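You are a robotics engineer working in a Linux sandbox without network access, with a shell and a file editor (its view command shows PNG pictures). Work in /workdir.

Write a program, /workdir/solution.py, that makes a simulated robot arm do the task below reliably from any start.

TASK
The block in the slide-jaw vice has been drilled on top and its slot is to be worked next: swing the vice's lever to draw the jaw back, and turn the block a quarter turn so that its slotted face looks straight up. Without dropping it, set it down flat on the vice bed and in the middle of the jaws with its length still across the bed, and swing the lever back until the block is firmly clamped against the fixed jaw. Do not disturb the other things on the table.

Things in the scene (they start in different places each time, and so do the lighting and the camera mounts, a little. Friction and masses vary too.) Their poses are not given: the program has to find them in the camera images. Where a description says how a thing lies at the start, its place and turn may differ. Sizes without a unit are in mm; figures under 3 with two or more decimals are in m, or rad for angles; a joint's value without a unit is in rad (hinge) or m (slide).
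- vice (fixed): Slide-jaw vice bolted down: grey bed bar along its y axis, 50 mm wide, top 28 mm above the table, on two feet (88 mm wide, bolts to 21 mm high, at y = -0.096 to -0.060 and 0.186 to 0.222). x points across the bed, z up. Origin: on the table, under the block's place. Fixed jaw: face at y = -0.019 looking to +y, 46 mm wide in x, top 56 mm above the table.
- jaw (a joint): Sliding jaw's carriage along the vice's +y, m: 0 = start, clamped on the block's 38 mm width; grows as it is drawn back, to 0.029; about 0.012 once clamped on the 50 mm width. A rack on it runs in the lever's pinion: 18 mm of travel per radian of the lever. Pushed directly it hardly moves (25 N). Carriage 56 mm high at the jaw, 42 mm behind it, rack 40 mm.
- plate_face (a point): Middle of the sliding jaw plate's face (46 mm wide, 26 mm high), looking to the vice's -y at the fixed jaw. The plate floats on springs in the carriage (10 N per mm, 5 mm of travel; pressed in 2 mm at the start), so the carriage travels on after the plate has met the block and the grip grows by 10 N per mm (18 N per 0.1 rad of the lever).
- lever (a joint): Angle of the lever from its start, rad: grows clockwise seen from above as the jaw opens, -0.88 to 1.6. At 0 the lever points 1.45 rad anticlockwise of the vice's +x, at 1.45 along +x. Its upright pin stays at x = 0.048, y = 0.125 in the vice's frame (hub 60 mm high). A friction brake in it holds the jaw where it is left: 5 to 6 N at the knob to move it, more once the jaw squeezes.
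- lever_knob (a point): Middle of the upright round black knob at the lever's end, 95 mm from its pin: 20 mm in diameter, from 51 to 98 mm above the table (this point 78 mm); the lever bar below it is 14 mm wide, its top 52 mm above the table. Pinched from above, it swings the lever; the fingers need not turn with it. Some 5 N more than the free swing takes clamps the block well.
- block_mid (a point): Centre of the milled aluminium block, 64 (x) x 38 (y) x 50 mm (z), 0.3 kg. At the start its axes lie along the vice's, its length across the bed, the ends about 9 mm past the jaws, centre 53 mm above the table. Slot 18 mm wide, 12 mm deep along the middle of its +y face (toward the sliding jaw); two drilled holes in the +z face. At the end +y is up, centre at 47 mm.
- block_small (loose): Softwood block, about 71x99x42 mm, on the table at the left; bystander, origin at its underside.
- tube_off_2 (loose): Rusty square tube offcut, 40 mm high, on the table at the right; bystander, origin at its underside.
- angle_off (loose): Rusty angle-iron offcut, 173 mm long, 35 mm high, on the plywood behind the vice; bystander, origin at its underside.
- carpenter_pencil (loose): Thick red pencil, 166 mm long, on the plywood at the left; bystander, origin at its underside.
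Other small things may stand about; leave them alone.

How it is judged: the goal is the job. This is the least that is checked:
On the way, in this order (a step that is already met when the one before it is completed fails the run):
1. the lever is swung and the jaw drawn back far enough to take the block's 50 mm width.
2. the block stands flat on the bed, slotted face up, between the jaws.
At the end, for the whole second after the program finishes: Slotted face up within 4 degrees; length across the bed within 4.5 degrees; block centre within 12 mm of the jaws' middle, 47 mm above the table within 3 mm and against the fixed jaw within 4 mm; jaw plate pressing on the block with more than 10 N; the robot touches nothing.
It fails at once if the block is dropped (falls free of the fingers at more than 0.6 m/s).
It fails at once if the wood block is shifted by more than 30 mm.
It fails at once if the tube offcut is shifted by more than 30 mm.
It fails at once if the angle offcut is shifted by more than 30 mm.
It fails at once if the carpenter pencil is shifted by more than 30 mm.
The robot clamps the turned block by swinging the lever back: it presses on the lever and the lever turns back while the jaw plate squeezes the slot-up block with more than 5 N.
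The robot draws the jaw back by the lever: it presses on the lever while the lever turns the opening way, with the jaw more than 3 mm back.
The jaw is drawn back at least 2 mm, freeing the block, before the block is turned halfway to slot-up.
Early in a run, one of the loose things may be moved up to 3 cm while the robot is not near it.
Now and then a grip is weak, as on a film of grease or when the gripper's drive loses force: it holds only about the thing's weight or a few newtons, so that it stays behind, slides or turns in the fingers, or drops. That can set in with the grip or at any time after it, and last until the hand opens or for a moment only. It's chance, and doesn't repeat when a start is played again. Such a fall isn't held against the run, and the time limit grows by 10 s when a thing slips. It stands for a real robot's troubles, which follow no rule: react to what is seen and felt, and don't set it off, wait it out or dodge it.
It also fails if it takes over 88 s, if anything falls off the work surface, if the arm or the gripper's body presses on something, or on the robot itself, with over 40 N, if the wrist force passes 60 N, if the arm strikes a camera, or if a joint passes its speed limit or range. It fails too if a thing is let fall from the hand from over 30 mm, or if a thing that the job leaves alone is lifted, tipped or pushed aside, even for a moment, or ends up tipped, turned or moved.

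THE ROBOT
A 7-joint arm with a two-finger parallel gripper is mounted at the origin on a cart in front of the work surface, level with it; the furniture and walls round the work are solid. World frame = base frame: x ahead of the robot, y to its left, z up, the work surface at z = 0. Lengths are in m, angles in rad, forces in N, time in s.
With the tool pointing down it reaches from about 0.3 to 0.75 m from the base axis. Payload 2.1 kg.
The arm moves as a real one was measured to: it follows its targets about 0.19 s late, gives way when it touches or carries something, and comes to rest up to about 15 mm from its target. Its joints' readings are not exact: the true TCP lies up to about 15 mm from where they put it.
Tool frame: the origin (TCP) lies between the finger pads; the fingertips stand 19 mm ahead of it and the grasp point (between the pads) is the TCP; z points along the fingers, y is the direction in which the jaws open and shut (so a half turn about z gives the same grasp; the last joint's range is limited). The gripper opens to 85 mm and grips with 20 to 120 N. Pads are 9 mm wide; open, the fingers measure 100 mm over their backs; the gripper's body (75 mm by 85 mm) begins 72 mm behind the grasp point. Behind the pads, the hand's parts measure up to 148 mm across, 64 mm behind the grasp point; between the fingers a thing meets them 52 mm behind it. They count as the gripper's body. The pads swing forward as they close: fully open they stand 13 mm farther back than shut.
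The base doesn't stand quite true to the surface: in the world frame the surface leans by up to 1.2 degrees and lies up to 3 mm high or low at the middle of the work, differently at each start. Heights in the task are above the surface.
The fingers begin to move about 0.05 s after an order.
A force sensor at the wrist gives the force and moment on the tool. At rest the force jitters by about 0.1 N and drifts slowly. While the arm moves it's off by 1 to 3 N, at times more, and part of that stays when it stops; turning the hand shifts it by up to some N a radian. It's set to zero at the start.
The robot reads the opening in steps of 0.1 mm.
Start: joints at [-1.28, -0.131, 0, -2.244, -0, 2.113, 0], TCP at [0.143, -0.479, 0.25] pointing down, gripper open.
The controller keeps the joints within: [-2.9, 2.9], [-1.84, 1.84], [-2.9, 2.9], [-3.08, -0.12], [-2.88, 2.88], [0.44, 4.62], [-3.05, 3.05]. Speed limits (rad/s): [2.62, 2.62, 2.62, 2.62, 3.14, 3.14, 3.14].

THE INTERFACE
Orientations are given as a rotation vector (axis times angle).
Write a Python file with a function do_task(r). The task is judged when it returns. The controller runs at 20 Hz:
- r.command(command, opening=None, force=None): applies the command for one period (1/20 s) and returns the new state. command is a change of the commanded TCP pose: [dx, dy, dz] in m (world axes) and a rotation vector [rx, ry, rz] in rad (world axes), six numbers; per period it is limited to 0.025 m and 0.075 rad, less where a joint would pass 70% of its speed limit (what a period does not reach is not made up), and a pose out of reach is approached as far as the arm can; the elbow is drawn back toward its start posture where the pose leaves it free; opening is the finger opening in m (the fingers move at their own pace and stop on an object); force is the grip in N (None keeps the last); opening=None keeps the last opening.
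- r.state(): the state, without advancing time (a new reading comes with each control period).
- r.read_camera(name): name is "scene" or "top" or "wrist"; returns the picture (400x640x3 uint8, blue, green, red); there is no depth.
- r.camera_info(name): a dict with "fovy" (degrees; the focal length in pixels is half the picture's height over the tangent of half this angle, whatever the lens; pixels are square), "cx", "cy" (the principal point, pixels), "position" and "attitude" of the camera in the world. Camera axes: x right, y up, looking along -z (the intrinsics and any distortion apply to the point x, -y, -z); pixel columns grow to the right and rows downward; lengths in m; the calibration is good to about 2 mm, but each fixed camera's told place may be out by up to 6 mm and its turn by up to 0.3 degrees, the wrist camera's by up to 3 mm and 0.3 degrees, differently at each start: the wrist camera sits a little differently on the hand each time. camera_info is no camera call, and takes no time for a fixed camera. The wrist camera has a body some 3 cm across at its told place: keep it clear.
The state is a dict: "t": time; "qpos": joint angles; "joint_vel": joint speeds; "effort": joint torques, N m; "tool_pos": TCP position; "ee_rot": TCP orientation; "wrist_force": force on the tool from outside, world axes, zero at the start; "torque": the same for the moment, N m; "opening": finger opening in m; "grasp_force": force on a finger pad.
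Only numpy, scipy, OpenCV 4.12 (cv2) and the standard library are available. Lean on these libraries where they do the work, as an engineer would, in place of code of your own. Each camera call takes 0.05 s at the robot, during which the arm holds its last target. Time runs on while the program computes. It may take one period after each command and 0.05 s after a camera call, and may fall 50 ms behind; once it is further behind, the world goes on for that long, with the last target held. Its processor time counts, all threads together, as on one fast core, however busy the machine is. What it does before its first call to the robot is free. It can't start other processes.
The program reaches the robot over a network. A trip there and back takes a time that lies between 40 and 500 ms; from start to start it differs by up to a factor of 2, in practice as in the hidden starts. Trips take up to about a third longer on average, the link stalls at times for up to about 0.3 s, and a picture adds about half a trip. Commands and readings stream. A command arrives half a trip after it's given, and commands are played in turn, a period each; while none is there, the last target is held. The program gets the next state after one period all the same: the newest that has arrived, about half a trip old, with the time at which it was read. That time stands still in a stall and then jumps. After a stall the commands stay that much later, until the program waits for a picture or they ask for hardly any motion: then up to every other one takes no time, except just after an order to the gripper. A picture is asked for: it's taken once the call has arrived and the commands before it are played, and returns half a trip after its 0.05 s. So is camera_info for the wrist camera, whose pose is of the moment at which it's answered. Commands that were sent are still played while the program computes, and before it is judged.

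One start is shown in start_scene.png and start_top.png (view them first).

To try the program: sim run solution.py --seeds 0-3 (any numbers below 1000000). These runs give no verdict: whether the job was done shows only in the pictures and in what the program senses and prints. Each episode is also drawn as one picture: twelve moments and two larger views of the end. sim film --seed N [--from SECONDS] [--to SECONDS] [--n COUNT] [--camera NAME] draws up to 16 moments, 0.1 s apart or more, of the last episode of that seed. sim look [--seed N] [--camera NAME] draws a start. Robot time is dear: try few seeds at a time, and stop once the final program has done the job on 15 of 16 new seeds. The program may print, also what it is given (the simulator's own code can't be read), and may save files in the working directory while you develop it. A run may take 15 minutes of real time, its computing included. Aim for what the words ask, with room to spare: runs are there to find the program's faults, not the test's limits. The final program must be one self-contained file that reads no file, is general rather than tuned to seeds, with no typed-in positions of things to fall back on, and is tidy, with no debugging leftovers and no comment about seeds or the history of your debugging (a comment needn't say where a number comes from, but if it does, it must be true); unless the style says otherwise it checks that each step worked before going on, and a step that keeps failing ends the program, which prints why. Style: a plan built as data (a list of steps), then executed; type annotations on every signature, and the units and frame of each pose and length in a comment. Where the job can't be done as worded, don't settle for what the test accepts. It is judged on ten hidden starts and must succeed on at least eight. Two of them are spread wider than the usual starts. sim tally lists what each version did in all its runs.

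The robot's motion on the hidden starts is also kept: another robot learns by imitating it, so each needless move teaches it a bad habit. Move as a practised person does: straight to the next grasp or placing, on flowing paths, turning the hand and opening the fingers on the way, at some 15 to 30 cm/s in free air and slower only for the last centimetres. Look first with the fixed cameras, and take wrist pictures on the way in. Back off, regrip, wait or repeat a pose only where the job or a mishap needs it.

View /workdir/start_scene.png

View /workdir/start_top.png

```bash
cd /workdir; ls -la; sim --help; sim run --help; sim look --help; sim film --help; nproc; python3 -V
```

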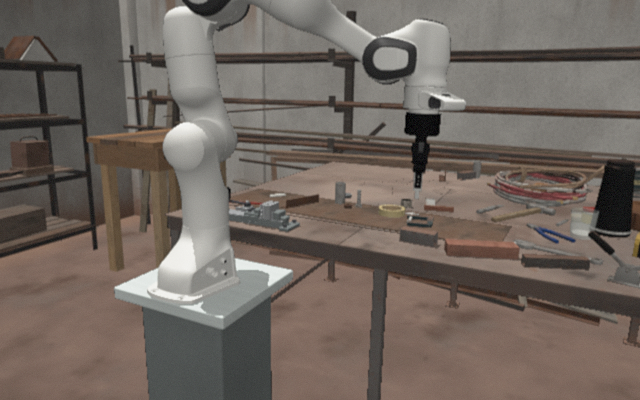

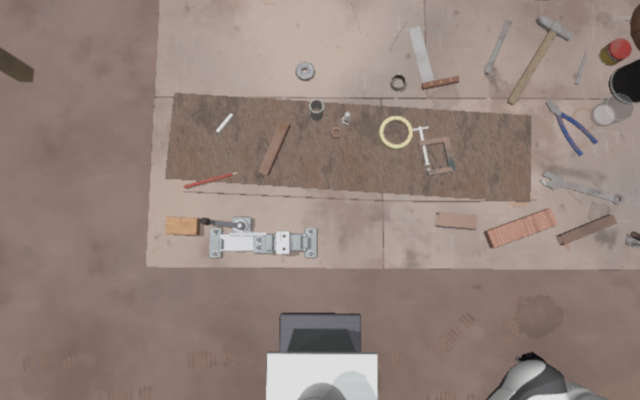

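```text
total 672
drwxr-xr-x  3 agent agent   4096 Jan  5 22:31 .
drwxr-xr-x 23 root  root    4096 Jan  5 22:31 ..
drwxr-xr-x  2 agent agent   4096 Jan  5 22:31 pics
-rw-r--r--  1 agent agent 392507 Jan  1  1970 start_scene.png
-rw-r--r--  1 agent agent 282222 Jan  1  1970 start_top.png
usage: sim [-h] {run,look,film,tally} ...

positional arguments:
  {run,look,film,tally}

options:
  -h, --help            show this help message and exit
usage: sim run [-h] [--seeds SEEDS] [--film] program

positional arguments:
  program

options:
  -h, --help     show this help message and exit
  --seeds SEEDS
  --film
usage: sim look [-h] [--seed SEED] [--camera CAMERA]

options:
  -h, --help       show this help message and exit
  --seed SEED
  --camera CAMERA
usage: sim film [-h] [--seed SEED] [--from START] [--to STOP] [--n N]
                [--camera CAMERA]

options:
  -h, --help       show this help message and exit
  --seed SEED
  --from START
  --to STOP
  --n N
  --camera CAMERA
4
Python 3.13.15
```

```bash
cd /workdir; for s in 0 1 2 3 4 5 6 7; do sim look --seed $s --camera top; done; sim look --seed 0 --camera wrist; ls pics; sim tally
```

```text
picture: /workdir/pics/look_1.png
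picture: /workdir/pics/look_2.png
picture: /workdir/pics/look_3.png
picture: /workdir/pics/look_4.png
picture: /workdir/pics/look_5.png
picture: /workdir/pics/look_6.png
picture: /workdir/pics/look_7.png
picture: /workdir/pics/look_8.png
picture: /workdir/pics/look_9.png
look_1.png
look_2.png
look_3.png
look_4.png
look_5.png
look_6.png
look_7.png
look_8.png
look_9.png
no runs yet
```

```bash
cd /workdir; python3 -c "
import cv2,numpy as np
ims=[cv2.imread(f'pics/look_{i}.png') for i in range(1,9)]
print(ims[0].shape)
c=[cv2.resize(i[140:320,110:430],None,fx=2.5,fy=2.5,interpolation=cv2.INTER_CUBIC) for i in ims]
cv2.imwrite('m.png',np.vstack([np.hstack(c[i:i+2]) for i in range(0,8,2)]))
"
```

View /workdir/m.png

View /workdir/pics/look_9.png

```text
(400, 640, 3)
```

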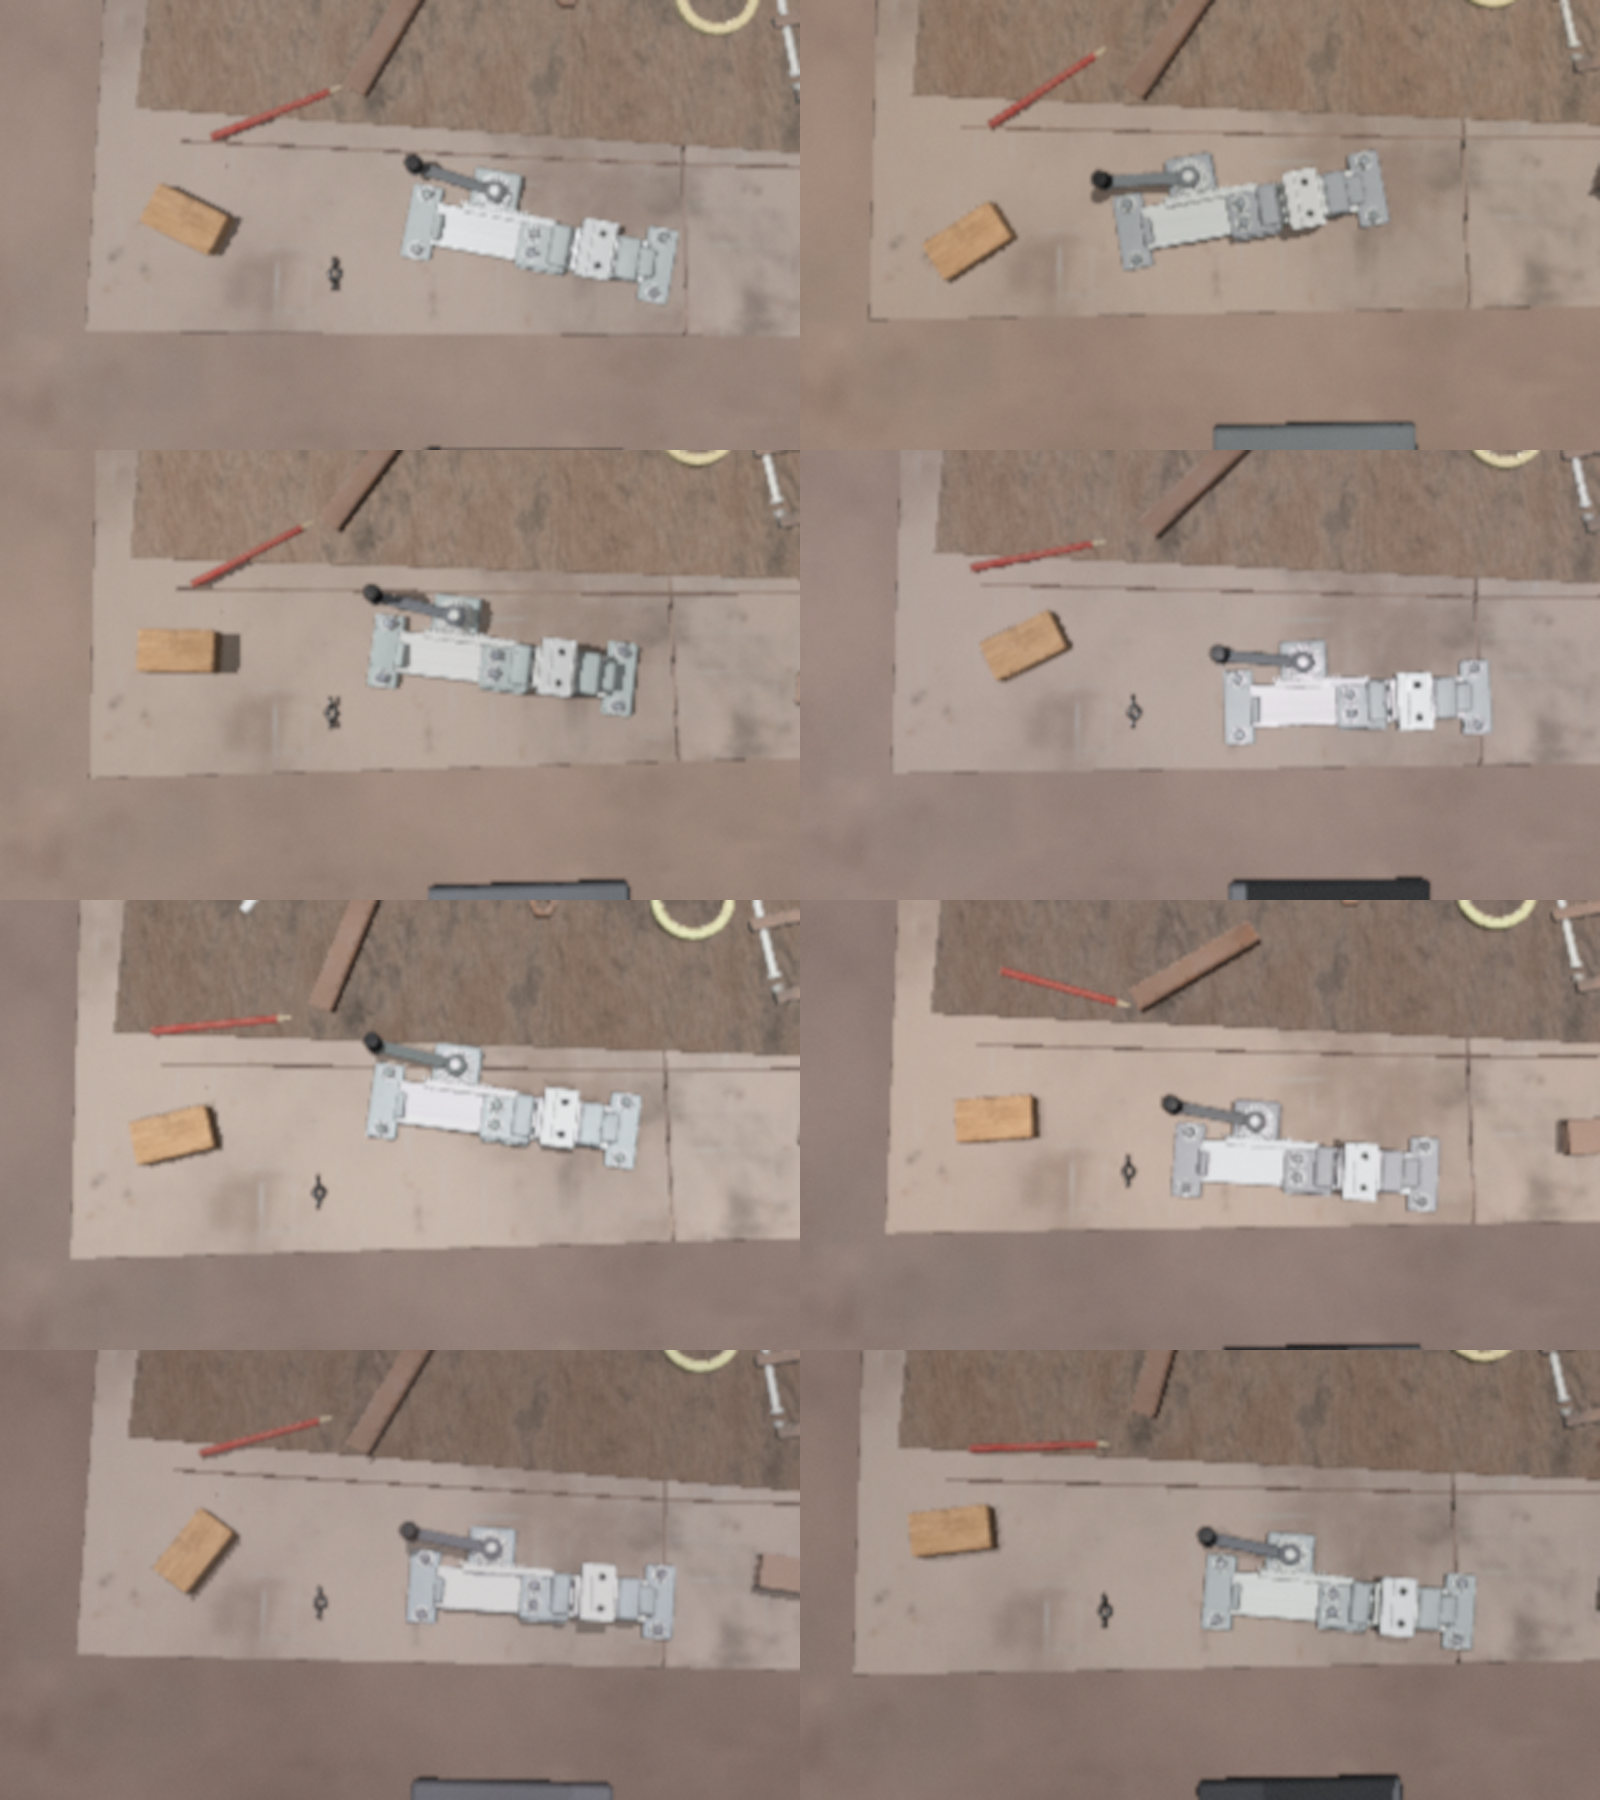

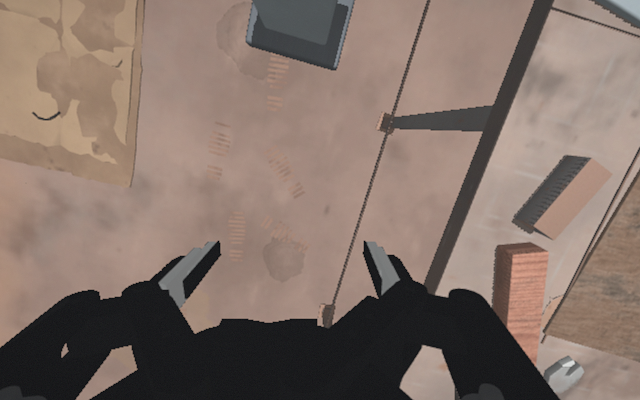

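```bash
cd /workdir; mkdir -p data; cat > probe.py <<'E'
import numpy as np, cv2, pickle
from scipy.spatial.transform import Rotation as R
def do_task(r):
    s=r.state(); print(s)
    D={'pics':[],'log':[]}
    def pic(n):
        t0=r.state()['t']; im=r.read_camera(n); t1=r.state()['t']; ci=r.camera_info(n); s=r.state()
        print(n,t0,t1,s['t'],ci); D['pics'].append((n,im,ci,s)); return ci
    ci=pic('top'); pic('scene'); w=pic('wrist')
    Rt=R.from_rotvec(s['ee_rot'])
    print('cam in tool',Rt.inv().apply(np.array(w['position'])-s['tool_pos']),(Rt.inv()*R.from_rotvec(w['attitude'])).as_matrix(),Rt.as_matrix())
    f=200/np.tan(np.radians(ci['fovy'])/2)
    u,v=110+598/2.5,140+249/2.5
    d=R.from_rotvec(ci['attitude']).apply([(u-ci['cx'])/f,-(v-ci['cy'])/f,-1]); p=np.array(ci['position']); b=p+d*(0.078-p[2])/d[2]
    print('block',b)
    cur=[np.array(s['tool_pos']),Rt]
    def go(p,Q,T,hold=30):
        p0,Q0=cur; rv=(Q*Q0.inv()).as_rotvec(); n=int(T*20); a0=0
        for i in range(1,n+hold+1):
            x=min(i/n,1); a=x*x*(3-2*x)
            st=r.command(np.r_[(p-p0)*(a-a0),rv*(a-a0)]); a0=a
            D['log'].append((p0+(p-p0)*a,(R.from_rotvec(rv*a)*Q0).as_rotvec(),st))
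        cur[:]=[p,Q]
        print('err',(st['tool_pos']-p).round(4),np.degrees((R.from_rotvec(st['ee_rot'])*Q.inv()).as_rotvec()).round(2),np.round(st['qpos'],2),np.round(st['wrist_force'],2))
    yaw0=np.arctan2(Rt.as_matrix()[1,0],Rt.as_matrix()[0,0]); print(yaw0)
    y=Rt.as_matrix()[:,1]; a=np.arctan2(y[1],y[0]); da=(-0.15-a+np.pi/2)%np.pi-np.pi/2
    Q=R.from_rotvec([0,0,da])*Rt
    ax=np.array([np.cos(-.15),np.sin(-.15),0])
    go(b+[0,0,0.15],Q,3); pic('wrist')
    go(b+[0.04,0.12,0.12],Q,1); pic('wrist')
    go(b+[0.09,0.21,0.08],Q,1); pic('wrist')
    go(b+[0.01,0.06,0.07],R.from_rotvec(-ax*.7)*Q,2); pic('wrist'); pic('top')
    go(b+[0.0,-0.03,0.08],R.from_rotvec(ax*.7)*Q,2.5); pic('wrist'); pic('top')
    pickle.dump(D,open('data/probe.pkl','wb'))
E
sim run probe.py --seeds 0
```

```text
seed 0: ran (20.47 s)
  peaks (forces smoothed over 0.04 s; joint_speed as a share of its limit): {'wrist_N': 0.98, 'joint_speed': 0.4}
  printed:
    {'t': 0.0, 'qpos': array([-1.27977795e+00, -1.31377256e-01,  3.43610097e-05, -2.24344012e+00,
           -1.86294420e-07,  2.11268043e+00,  2.05022312e-05]), 'joint_vel': array([-1.62882486e-03, -3.64096776e-04, -1.42771816e-03,  2.32428004e-04,
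            5.54157704e-04,  2.46973454e-03,  2.44324490e-05]), 'effort': array([-1.23714303e-01, -2.60214498e+01, -2.36867044e-01,  2.31052606e+01,
            6.86583813e-01,  2.37263533e+00,  5.91830258e-03]), 'tool_pos': array([ 0.14353193, -0.47914502,  0.25057469]), 'ee_rot': array([ 2.51978037e+00, -1.87562535e+00,  7.73713439e-04]), 'wrist_force': array([0., 0., 0.]), 'torque': array([-0.00163119, -0.00105512, -0.00245358]), 'grasp_force': 0.0, 'opening': 0.08544500000000001}
    top 0.0 0.125 0.125 {'fovy': 46.70946146293663, 'cx': 314.8115192512643, 'cy': 192.97982070411203, 'position': array([0.44635346, 0.01138905, 1.3806659 ]), 'attitude': array([ 0.11462413, -0.10015403, -1.56610307])}
    scene 0.125 0.2667 0.2667 {'fovy': 45.861280774739484, 'cx': 317.44893547760535, 'cy': 196.18250405876609, 'position': array([-0.8568752 , -0.74079206,  0.4478368 ]), 'attitude': array([ 1.21771637, -0.71675505, -0.96349708])}
    wrist 0.2667 0.4583 0.525 {'fovy': 70.35858492891313, 'cx': 319.0134598456192, 'cy': 197.06059793307895, 'position': array([ 0.14069903, -0.40702756,  0.4029977 ]), 'attitude': array([-0.24784265, -0.03600995,  0.2890847 ])}
    cam in tool [-0.06980352 -0.01797898 -0.15246623] [[ 4.64517816e-04 -9.69171422e-01 -2.46386971e-01]
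     [-9.99999862e-01 -3.89478555e-04 -3.53290867e-04]
     [ 2.46436970e-04  2.46387101e-01 -9.69171469e-01]] [[ 2.86940963e-01 -9.57948252e-01  1.72753850e-04]
     [-9.57948069e-01 -2.86941015e-01 -5.92935561e-04]
     [ 6.17571749e-04  4.64828366e-06 -9.99999809e-01]]
    block [ 0.49409681 -0.07293405  0.078     ]
    -1.2797642880386568
    err [-0.0079  0.004  -0.0022] [1.03 0.49 0.51] [-0.46 -0.13  0.3  -2.3   0.06  2.16  1.52] [ 0.27  0.04 -0.42]
    wrist 5.025 5.1917 5.2667 {'fovy': 70.35858492891313, 'cx': 319.0134598456192, 'cy': 197.06059793307895, 'position': array([ 0.51511996, -0.00496862,  0.37911054]), 'attitude': array([-0.23143482,  0.02796891, -0.13938634])}
    err [-0.0086  0.0015 -0.0022] [0.85 0.84 0.33] [-0.11  0.02  0.2  -2.21  0.01  2.22  1.79] [ 0.53  0.26 -0.34]
    wrist 7.7667 7.9333 8.0083 {'fovy': 70.35858492891313, 'cx': 319.0134598456192, 'cy': 197.06059793307895, 'position': array([0.55556046, 0.11292945, 0.34870265]), 'attitude': array([-0.23574258,  0.03388388, -0.14199954])}
    err [-0.0078 -0.0016 -0.0024] [0.22 0.8  0.37] [ 0.12  0.26  0.11 -2.01 -0.03  2.25  1.96] [ 0.54 -0.22  0.05]
    wrist 10.5083 10.7 10.775 {'fovy': 70.35858492891313, 'cx': 319.0134598456192, 'cy': 197.06059793307895, 'position': array([0.60625964, 0.20146872, 0.30772078]), 'attitude': array([-0.24860414,  0.03177956, -0.14151894])}
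    err [ 0.0029  0.0035 -0.0064] [1.27 0.84 0.03] [ 0.36  0.26 -0.1  -2.12 -0.64  1.97  2.35] [ 0.18 -0.41 -0.9 ]
    wrist 14.2833 14.4583 14.525 {'fovy': 70.35858492891313, 'cx': 319.0134598456192, 'cy': 197.06059793307895, 'position': array([0.54841335, 0.13616848, 0.21582501]), 'attitude': array([-0.92728904,  0.08569058, -0.13072231])}
    top 14.525 14.6917 14.6917 {'fovy': 46.70946146293663, 'cx': 314.8115192512643, 'cy': 192.97982070411203, 'position': array([0.44635346, 0.01138905, 1.3806659 ]), 'attitude': array([ 0.11462413, -0.10015403, -1.56610307])}
    err [-0.0049  0.002  -0.0038] [-0.83  0.71 -0.12] [-0.39  0.18 -0.1  -2.19  0.72  1.98  0.8 ] [ 0.34 -0.33  0.94]
    wrist 18.6833 18.9167 18.9833 {'fovy': 70.35858492891313, 'cx': 319.0134598456192, 'cy': 197.06059793307895, 'position': array([ 0.50221654, -0.14564715,  0.31657713]), 'attitude': array([ 0.43792642, -0.02408766, -0.15233716])}
    top 18.9833 19.1417 19.1417 {'fovy': 46.70946146293663, 'cx': 314.8115192512643, 'cy': 192.97982070411203, 'position': array([0.44635346, 0.01138905, 1.3806659 ]), 'attitude': array([ 0.11462413, -0.10015403, -1.56610307])}
seed 0 drawn, picture: /workdir/pics/film_1_0.png
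1 run
```

```bash
cd /workdir; python3 -c "
import cv2,numpy as np,pickle
D=pickle.load(open('data/probe.pkl','rb'))
w=[p[1] for p in D['pics'] if p[0]=='wrist'][1:]
c=[cv2.resize(i,None,fx=1.5,fy=1.5,interpolation=cv2.INTER_CUBIC) for i in w+[D['pics'][-1][1]]]
cv2.imwrite('m.png',np.vstack([np.hstack(c[i:i+2]) for i in range(0,6,2)]))
"
```

View /workdir/m.png

View /workdir/pics/film_1_0.png

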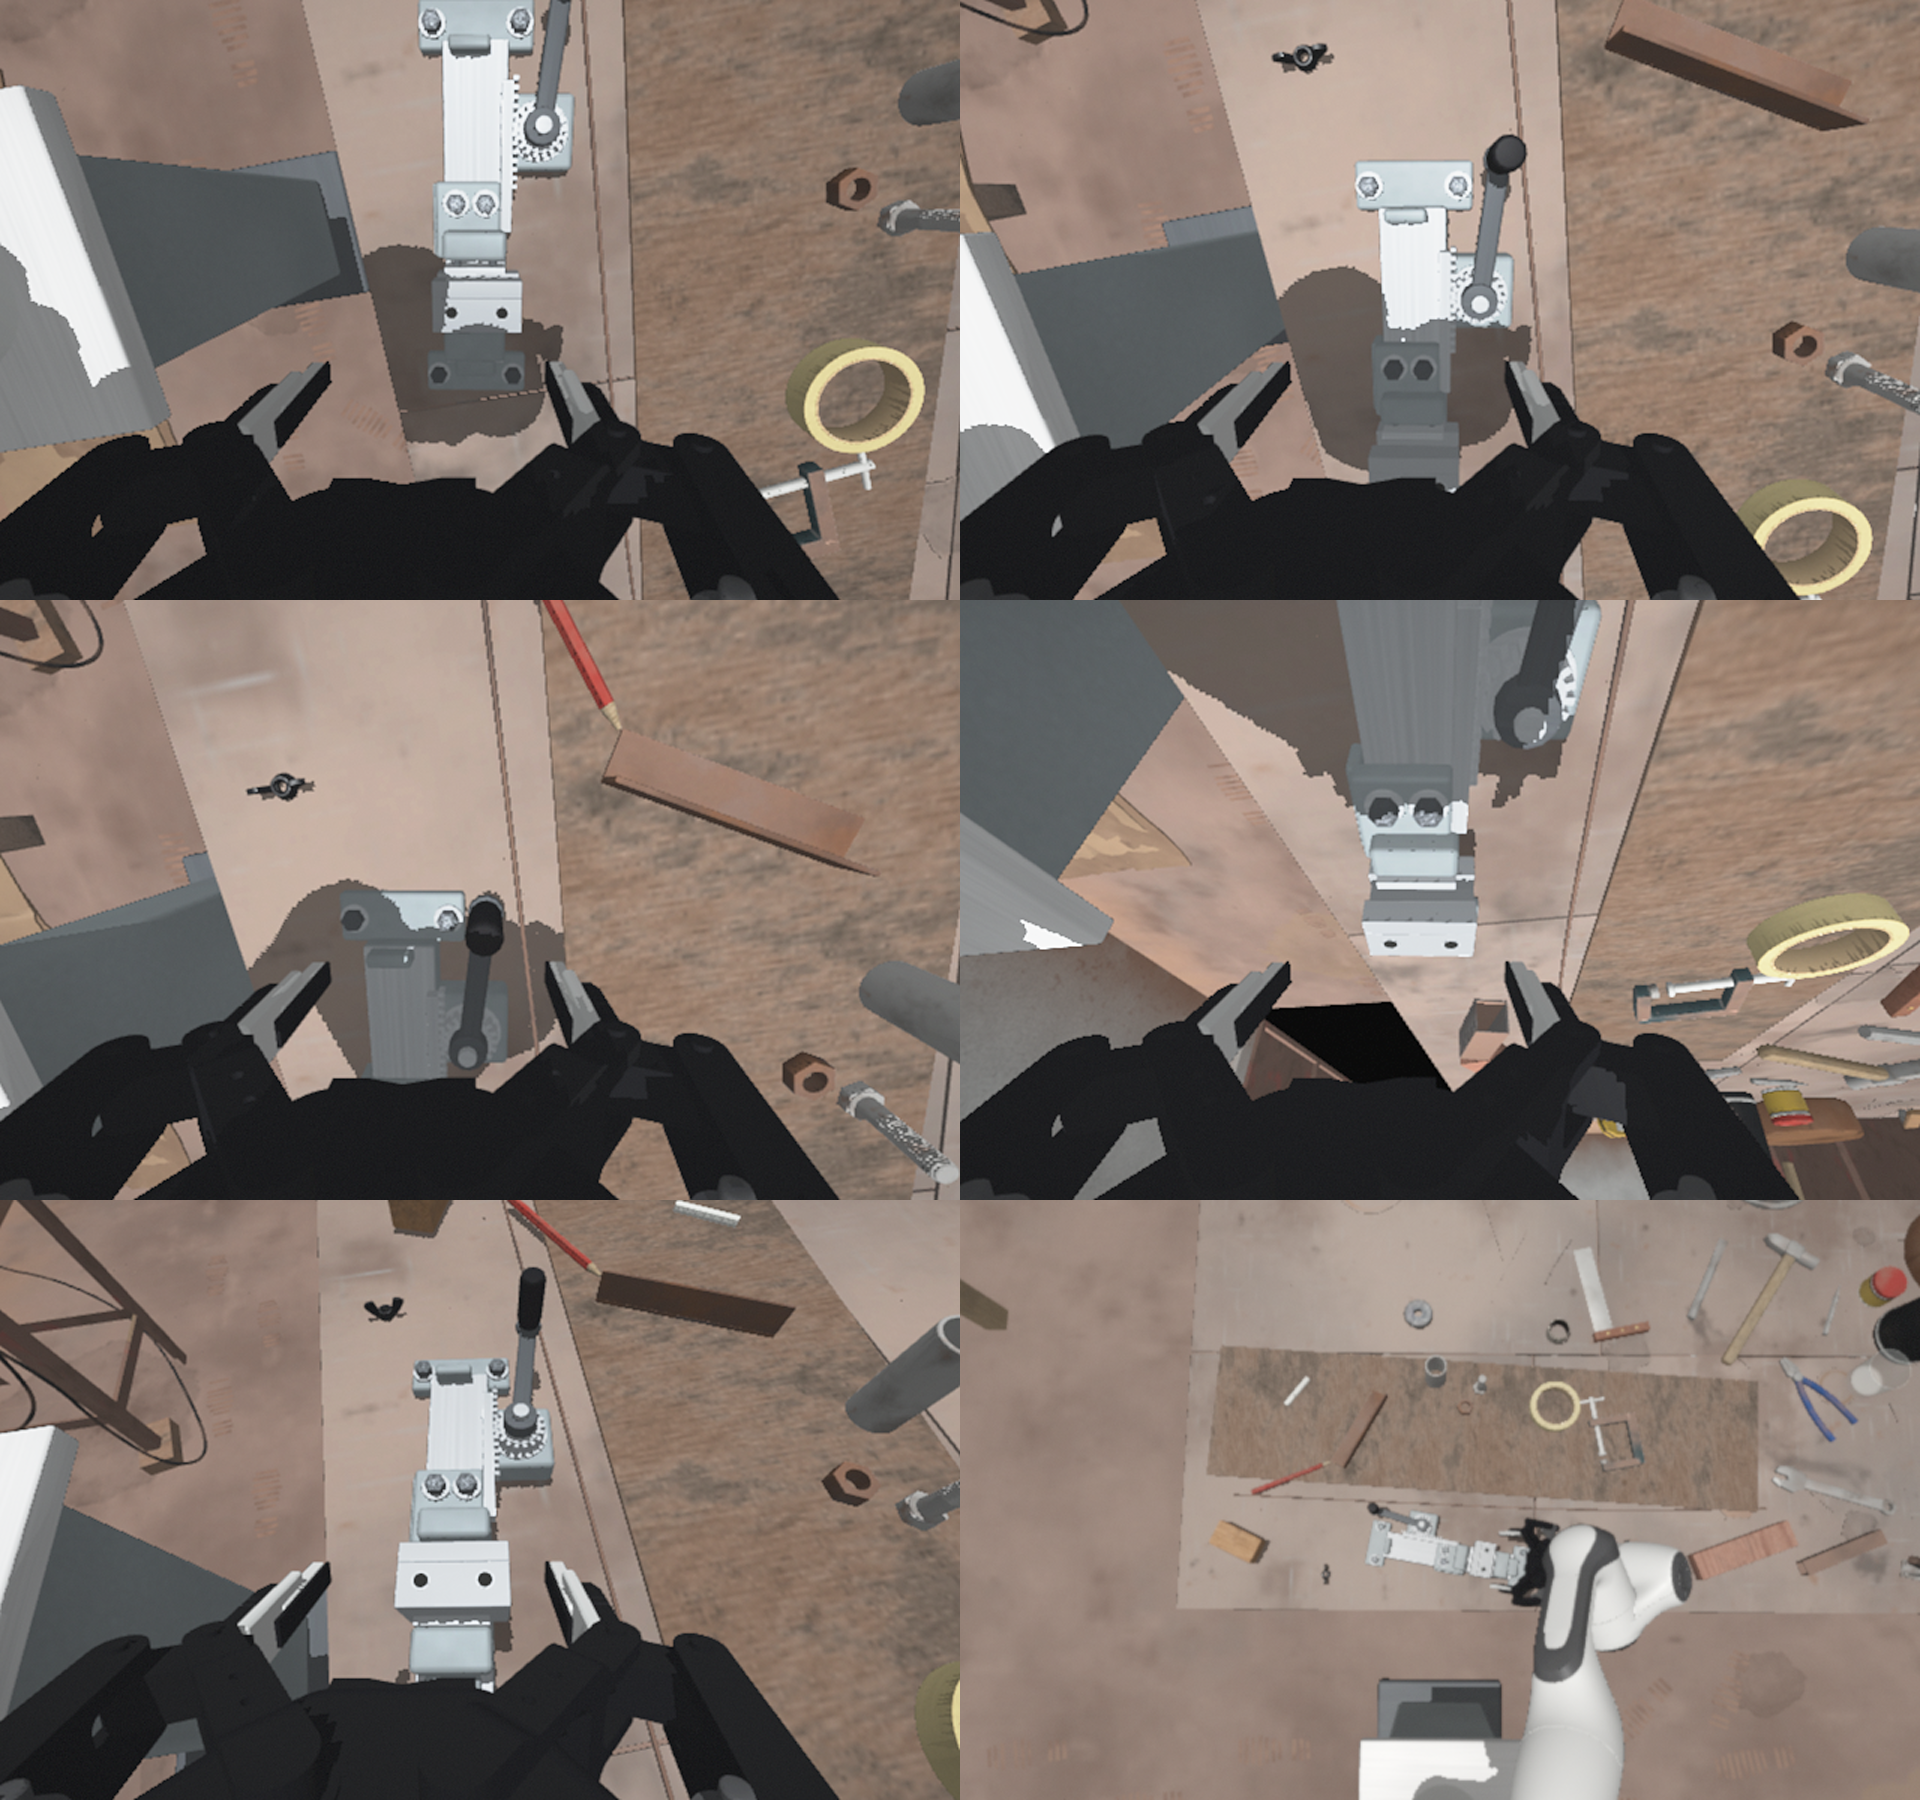

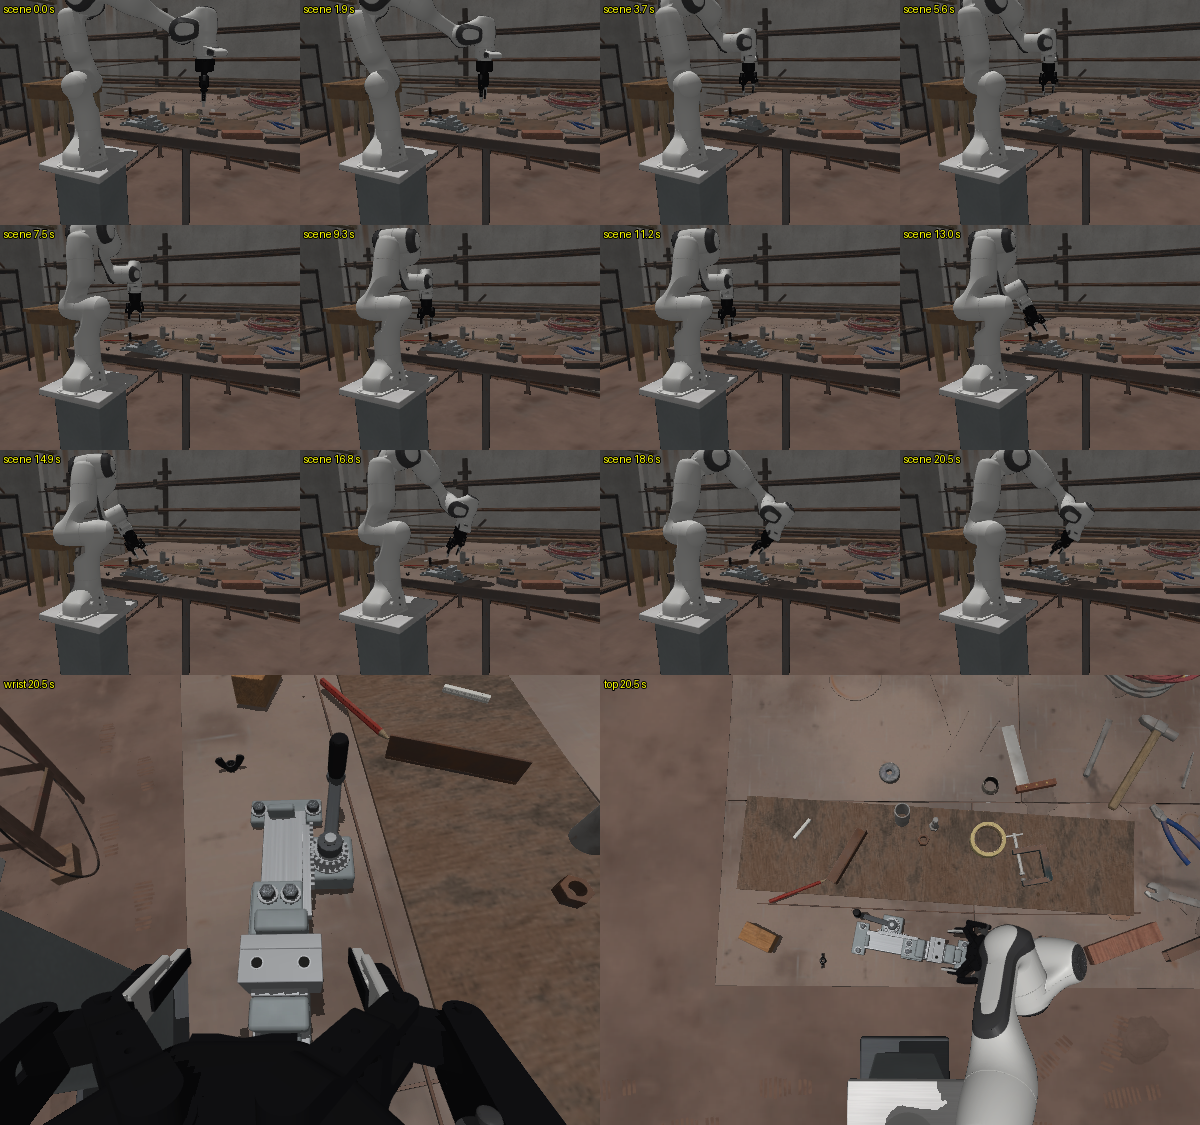

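```bash
cd /workdir; cat > a.py <<'E'
import cv2,numpy as np,pickle
from scipy.spatial.transform import Rotation as R
np.set_printoptions(suppress=True,precision=2,linewidth=170)
D=pickle.load(open('data/probe.pkl','rb'))
W=[p for p in D['pics'] if p[0]=='wrist']
for n,im,w,s in W:
    Rt=R.from_rotvec(s['ee_rot'])
    print(1e3*Rt.inv().apply(np.array(w['position'])-s['tool_pos']),np.degrees((Rt.inv()*R.from_rotvec(w['attitude'])).as_rotvec()))
for p,q,s in D['log'][::4]:
    print(round(s['t'],2),p*1e3,(s['tool_pos']-p)*1e3,np.degrees((R.from_rotvec(s['ee_rot'])*R.from_rotvec(q).inv()).as_rotvec()),s['wrist_force'])
z=lambda im,x,y,w,h:cv2.resize(im[y:y+h,x:x+w],None,fx=4,fy=4,interpolation=cv2.INTER_CUBIC)
cv2.imwrite('m.png',np.hstack([z(W[1][1],270,0,130,330),z(W[2][1],250,0,140,330),z(W[4][1],240,0,150,330),z(W[5][1],250,0,130,330)]))
E
python3 a.py; python3 -c "import matplotlib; print(matplotlib.__version__)"
```

View /workdir/m.png

```text
[ -69.81  -17.98 -152.46] [ 119.71 -119.66  -14.95]
[ -69.8   -17.99 -152.48] [ 119.71 -119.65  -14.96]
[ -69.79  -17.99 -152.48] [ 119.71 -119.66  -14.96]
[ -69.81  -17.98 -152.46] [ 119.71 -119.66  -14.95]
[ -69.8   -17.99 -152.48] [ 119.71 -119.66  -14.95]
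[ -69.81  -17.98 -152.47] [ 119.71 -119.66  -14.95]
0.57 [ 143.82 -478.81  250.56] [-0.28 -0.34  0.01] [ 0.   -0.    0.02] [ 0.01 -0.02 -0.2 ]
0.78 [ 150.43 -471.15  250.13] [-6.83 -7.98  0.45] [-0.   -0.    0.51] [-0.31 -0.04  0.  ]
0.97 [ 164.83 -454.47  249.2 ] [-18.13 -22.9    0.48] [0.1  0.06 1.78] [-0.92 -0.62 -0.34]
1.17 [ 185.77 -430.2   247.85] [-26.68 -37.35  -2.26] [0.57 0.35 2.79] [-0.25 -0.48 -0.66]
1.38 [ 212.01 -399.79  246.16] [-31.82 -46.5   -2.9 ] [0.83 0.83 3.55] [-0.51  0.81 -1.37]
1.57 [ 242.3  -364.7   244.21] [-36.65 -52.77  -1.61] [0.84 1.23 4.18] [-0.87  0.2  -0.21]
1.77 [ 275.4  -326.35  242.08] [-39.56 -55.84  -0.54] [0.9  1.33 4.58] [-0.56  0.94 -0.7 ]
1.98 [ 310.05 -286.19  239.85] [-41.49 -56.59   0.11] [0.91 1.41 4.83] [ 0.04 -0.82 -0.15]
2.17 [ 345.02 -245.68  237.6 ] [-42.47 -55.67   0.6 ] [0.75 1.47 4.93] [-1.11  0.1  -0.15]
2.37 [ 379.05 -206.24  235.41] [-43.94 -55.08   0.97] [0.48 1.47 4.99] [-0.55 -0.03 -0.83]
2.58 [ 410.9  -169.34  233.36] [-43.48 -49.24   1.  ] [-0.06  1.4   4.66] [-0.1  -0.35  0.3 ]
2.77 [ 439.32 -136.4   231.53] [-46.21 -43.42   1.07] [-0.92  1.25  4.29] [ 0.96  0.9  -1.81]
2.98 [ 463.07 -108.89  230.  ] [-44.37 -37.2    1.76] [-1.11  0.88  3.77] [ 0.74  0.04 -0.2 ]
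3.17 [480.9  -88.23 228.85] [-37.13 -27.15   1.74] [-0.43  0.42  2.91] [ 0.22 -0.1  -0.83]
3.38 [491.56 -75.88 228.16] [-27.43 -14.6    0.94] [0.38 0.22 1.97] [ 0.1  -0.57 -0.56]
3.58 [494.1  -72.93 228.  ] [-16.    -1.74  -0.53] [0.6  0.33 1.14] [ 0.74 -0.1  -0.49]
3.77 [494.1  -72.93 228.  ] [-9.12  5.12 -1.85] [0.77 0.44 0.71] [ 0.71 -0.03 -0.25]
3.97 [494.1  -72.93 228.  ] [-7.92  4.13 -2.34] [0.91 0.47 0.55] [ 0.22 -0.2  -0.39]
4.17 [494.1  -72.93 228.  ] [-7.88  3.41 -2.31] [0.96 0.47 0.5 ] [ 0.28  0.11 -0.16]
4.38 [494.1  -72.93 228.  ] [-7.84  3.8  -2.15] [0.97 0.46 0.51] [ 0.36  0.15 -0.31]
4.58 [494.1  -72.93 228.  ] [-7.85  3.94 -2.11] [0.98 0.47 0.51] [ 0.39  0.06 -0.42]
4.78 [494.1  -72.93 228.  ] [-7.9   3.93 -2.16] [1.01 0.48 0.51] [ 0.27 -0.11 -0.29]
4.97 [494.1  -72.93 228.  ] [-7.93  3.99 -2.22] [1.03 0.49 0.51] [ 0.34 -0.06 -0.54]
5.42 [496.53 -65.64 226.18] [-10.38  -3.11  -0.51] [1.06 0.51 0.52] [ 0.32  0.04 -0.42]
5.62 [505.37 -39.12 219.55] [-18.44 -26.63   5.59] [1.07 0.53 0.46] [-0.24 -0.58  0.15]
5.82 [517.09  -3.96 210.76] [-24.23 -42.25  10.4 ] [1.04 0.48 0.42] [ 0.34 -1.22  0.31]
6.01 [527.85  28.32 202.69] [-25.63 -42.5   11.03] [0.93 0.5  0.5 ] [0.73 0.54 0.42]
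6.22 [533.81  46.2  198.22] [-20.91 -24.03   6.53] [0.81 0.59 0.6 ] [ 0.44 -1.49  0.21]
6.42 [534.1   47.07 198.  ] [-13.45  -1.63   0.08] [0.83 0.76 0.63] [-0.34  0.68 -0.74]
6.62 [534.1   47.07 198.  ] [-10.07   4.11  -2.52] [0.94 0.91 0.59] [ 0.39  0.41 -0.23]
6.82 [534.1   47.07 198.  ] [-8.84  1.69 -2.25] [0.95 0.85 0.32] [ 0.31 -0.07 -0.42]
7.01 [534.1   47.07 198.  ] [-8.64  1.41 -2.12] [0.93 0.83 0.29] [ 0.2   0.11 -0.19]
7.22 [534.1   47.07 198.  ] [-8.68  1.74 -2.17] [0.9  0.84 0.34] [ 0.13  0.34 -0.26]
7.42 [534.1   47.07 198.  ] [-8.67  1.64 -2.2 ] [0.88 0.84 0.33] [ 0.12  0.24 -0.39]
7.62 [534.1   47.07 198.  ] [-8.66  1.53 -2.23] [0.86 0.84 0.32] [ 0.42  0.27 -0.25]
8.06 [534.46  47.72 197.71] [-8.99  0.84 -1.96] [0.83 0.84 0.33] [ 0.65  0.29 -0.47]
8.26 [541.91  61.13 191.75] [-16.39 -12.35   4.01] [0.82 0.83 0.35] [ 0.75 -0.09 -0.18]
8.46 [555.36  85.34 180.99] [-26.88 -29.03  13.13] [0.91 0.76 0.42] [-0.09 -0.72  0.43]
8.66 [570.01 111.71 169.27] [-32.11 -34.36  17.42] [0.87 0.65 0.47] [ 0.28 -1.99 -0.81]
8.86 [581.06 131.6  160.43] [-30.04 -27.78  14.52] [0.81 0.72 0.54] [-0.13 -0.11 -1.14]
9.06 [584.1  137.07 158.  ] [-20.56 -10.04   5.48] [0.84 0.92 0.58] [-0.41 -0.3  -0.11]
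9.25 [584.1  137.07 158.  ] [-12.93   1.51  -1.42] [0.95 1.1  0.59] [ 0.64  0.32 -0.05]
9.45 [584.1  137.07 158.  ] [-9.47  0.85 -2.61] [0.88 1.03 0.43] [ 0.48 -0.11 -0.11]
9.66 [584.1  137.07 158.  ] [-8.28 -0.53 -2.02] [0.74 0.91 0.32] [ 0.52 -0.64 -0.16]
9.85 [584.1  137.07 158.  ] [-8.23 -0.51 -2.1 ] [0.62 0.88 0.36] [ 0.56 -0.41  0.05]
10.06 [584.1  137.07 158.  ] [-8.14 -0.8  -2.22] [0.48 0.86 0.37] [ 0.52 -0.17  0.03]
10.26 [584.1  137.07 158.  ] [-7.97 -1.2  -2.27] [0.36 0.83 0.37] [ 0.25 -0.32 -0.12]
10.46 [584.1  137.07 158.  ] [-7.86 -1.56 -2.34] [0.24 0.81 0.37] [ 0.56 -0.27 -0.02]
10.93 [582.81 134.66 157.84] [-6.4   0.43 -2.25] [0.7  0.68 0.37] [ 0.59 -0.25  0.06]
11.13 [577.6  124.89 157.19] [-1.1   9.71 -1.67] [3.21 0.28 0.33] [ 0.36 -0.48 -0.06]
11.33 [569.27 109.27 156.15] [ 7.96 20.69 -0.91] [ 6.2  -0.51  0.46] [-0.12 -0.29 -0.37]
11.53 [558.78  89.61 154.84] [14.87 27.97 -1.22] [ 7.96 -0.77  0.53] [ 0.49 -0.37 -0.25]
11.73 [547.09  67.69 153.37] [19.14 32.5  -2.86] [ 8.92 -0.68  0.5 ] [ 1.71 -1.13  0.15]
11.93 [535.16  45.32 151.88] [20.89 34.11 -5.27] [ 9.22 -0.46  0.42] [ 2.13 -0.96 -0.37]
12.13 [523.95  24.3  150.48] [20.6  32.96 -6.78] [ 8.87 -0.21  0.3 ] [ 0.79 -0.37 -1.29]
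12.33 [514.42   6.43 149.29] [18.32 29.22 -7.31] [7.91 0.04 0.17] [0.68 0.3  0.03]
12.53 [507.53  -6.49 148.43] [14.67 23.73 -7.33] [6.53 0.29 0.07] [ 0.1   0.78 -1.02]
12.73 [504.24 -12.66 148.02] [ 8.74 14.39 -7.25] [4.17 0.63 0.01] [ 0.05 -0.83 -0.73]
12.93 [504.1  -12.93 148.  ] [ 3.63  6.2  -7.39] [ 2.07  0.91 -0.  ] [ 0.37 -0.92 -1.2 ]
13.13 [504.1  -12.93 148.  ] [ 2.5   4.26 -7.38] [1.56 0.94 0.01] [ 0.6  -0.53 -0.71]
13.33 [504.1  -12.93 148.  ] [ 2.59  4.03 -7.16] [1.49 0.92 0.01] [ 0.42 -0.65 -0.99]
13.53 [504.1  -12.93 148.  ] [ 2.64  3.88 -7.01] [1.44 0.9  0.01] [ 0.29 -0.57 -0.86]
13.72 [504.1  -12.93 148.  ] [ 2.72  3.77 -6.83] [1.39 0.88 0.02] [ 0.13 -0.7  -1.01]
13.93 [504.1  -12.93 148.  ] [ 2.77  3.65 -6.67] [1.35 0.87 0.02] [ 0.31 -0.45 -0.81]
14.13 [504.1  -12.93 148.  ] [ 2.82  3.53 -6.54] [1.3  0.85 0.03] [ 0.33 -0.39 -0.99]
14.74 [504.08 -13.04 148.01] [ 2.93  3.5  -6.28] [1.13 0.84 0.04] [ 0.26 -0.6  -1.14]
14.94 [503.82 -15.45 148.28] [ 3.21  5.76 -6.52] [-1.    1.15  0.04] [ 0.13 -0.66 -1.  ]
15.14 [503.24 -20.63 148.86] [ 3.95  7.93 -6.41] [-5.54  1.72 -0.22] [-0.53 -0.15 -1.19]
15.34 [502.42 -28.02 149.68] [ 7.73 10.18 -6.69] [-9.95  1.6  -0.2 ] [-0.03 -0.01 -1.87]
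15.54 [501.41 -37.07 150.68] [ 9.4  10.77 -7.72] [-12.2    2.13  -0.35] [ 0.24 -0.68 -1.13]
15.74 [500.29 -47.23 151.81] [ 9.49 10.11 -7.63] [-13.38   2.73  -0.51] [ 1.76 -0.01 -0.11]
15.94 [499.1  -57.93 153.  ] [ 7.73 10.4  -7.46] [-13.81   3.28  -0.54] [ 0.89  0.42 -0.59]
16.14 [497.91 -68.64 154.19] [ 4.94 10.85 -7.15] [-13.55   3.7   -0.46] [ 1.12  0.01 -0.39]
16.34 [496.78 -78.8  155.32] [ 3.79 10.02 -6.61] [-12.85   3.4   -0.4 ] [ 1.37 -0.95  0.12]
16.54 [495.77 -87.85 156.32] [-0.02  8.13 -5.56] [-11.99   2.57  -0.58] [0.43 0.09 0.32]
16.74 [494.95 -95.24 157.14] [-6.49  8.83 -4.7 ] [-12.11   2.41  -0.62] [0.36 0.4  0.45]
16.94 [ 494.38 -100.41  157.72] [-8.73 10.95 -3.02] [-9.89  2.21 -0.45] [ 0.66 -0.8   0.04]
17.14 [ 494.11 -102.83  157.99] [-9.9   4.64 -3.08] [-6.43  1.79 -0.48] [0.72 0.14 1.12]
17.34 [ 494.1  -102.93  158.  ] [-9.81 -1.32 -4.26] [-3.01  1.34 -0.46] [ 0.43 -1.11  0.19]
17.54 [ 494.1  -102.93  158.  ] [-8.02 -2.4  -5.73] [-1.91  1.23 -0.32] [ 0.34 -0.82  0.09]
17.74 [ 494.1  -102.93  158.  ] [-6.27 -0.2  -5.38] [-1.71  1.09 -0.08] [-0.21 -0.23  0.58]
17.94 [ 494.1  -102.93  158.  ] [-5.66  0.6  -4.88] [-1.5   0.98 -0.04] [ 0.32 -0.03  0.75]
18.14 [ 494.1  -102.93  158.  ] [-5.49  0.73 -4.6 ] [-1.3  0.9 -0.1] [ 0.36 -0.25  0.99]
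18.34 [ 494.1  -102.93  158.  ] [-5.25  1.18 -4.32] [-1.12  0.83 -0.12] [ 0.52 -0.64  0.73]
18.54 [ 494.1  -102.93  158.  ] [-5.01  1.7  -4.02] [-0.94  0.76 -0.12] [ 0.52 -0.52  1.16]
Traceback (most recent call last):
  File "<string>", line 1, in <module>
    import matplotlib; print(matplotlib.__version__)
    ^^^^^^^^^^^^^^^^^
ModuleNotFoundError: No module named 'matplotlib'
```

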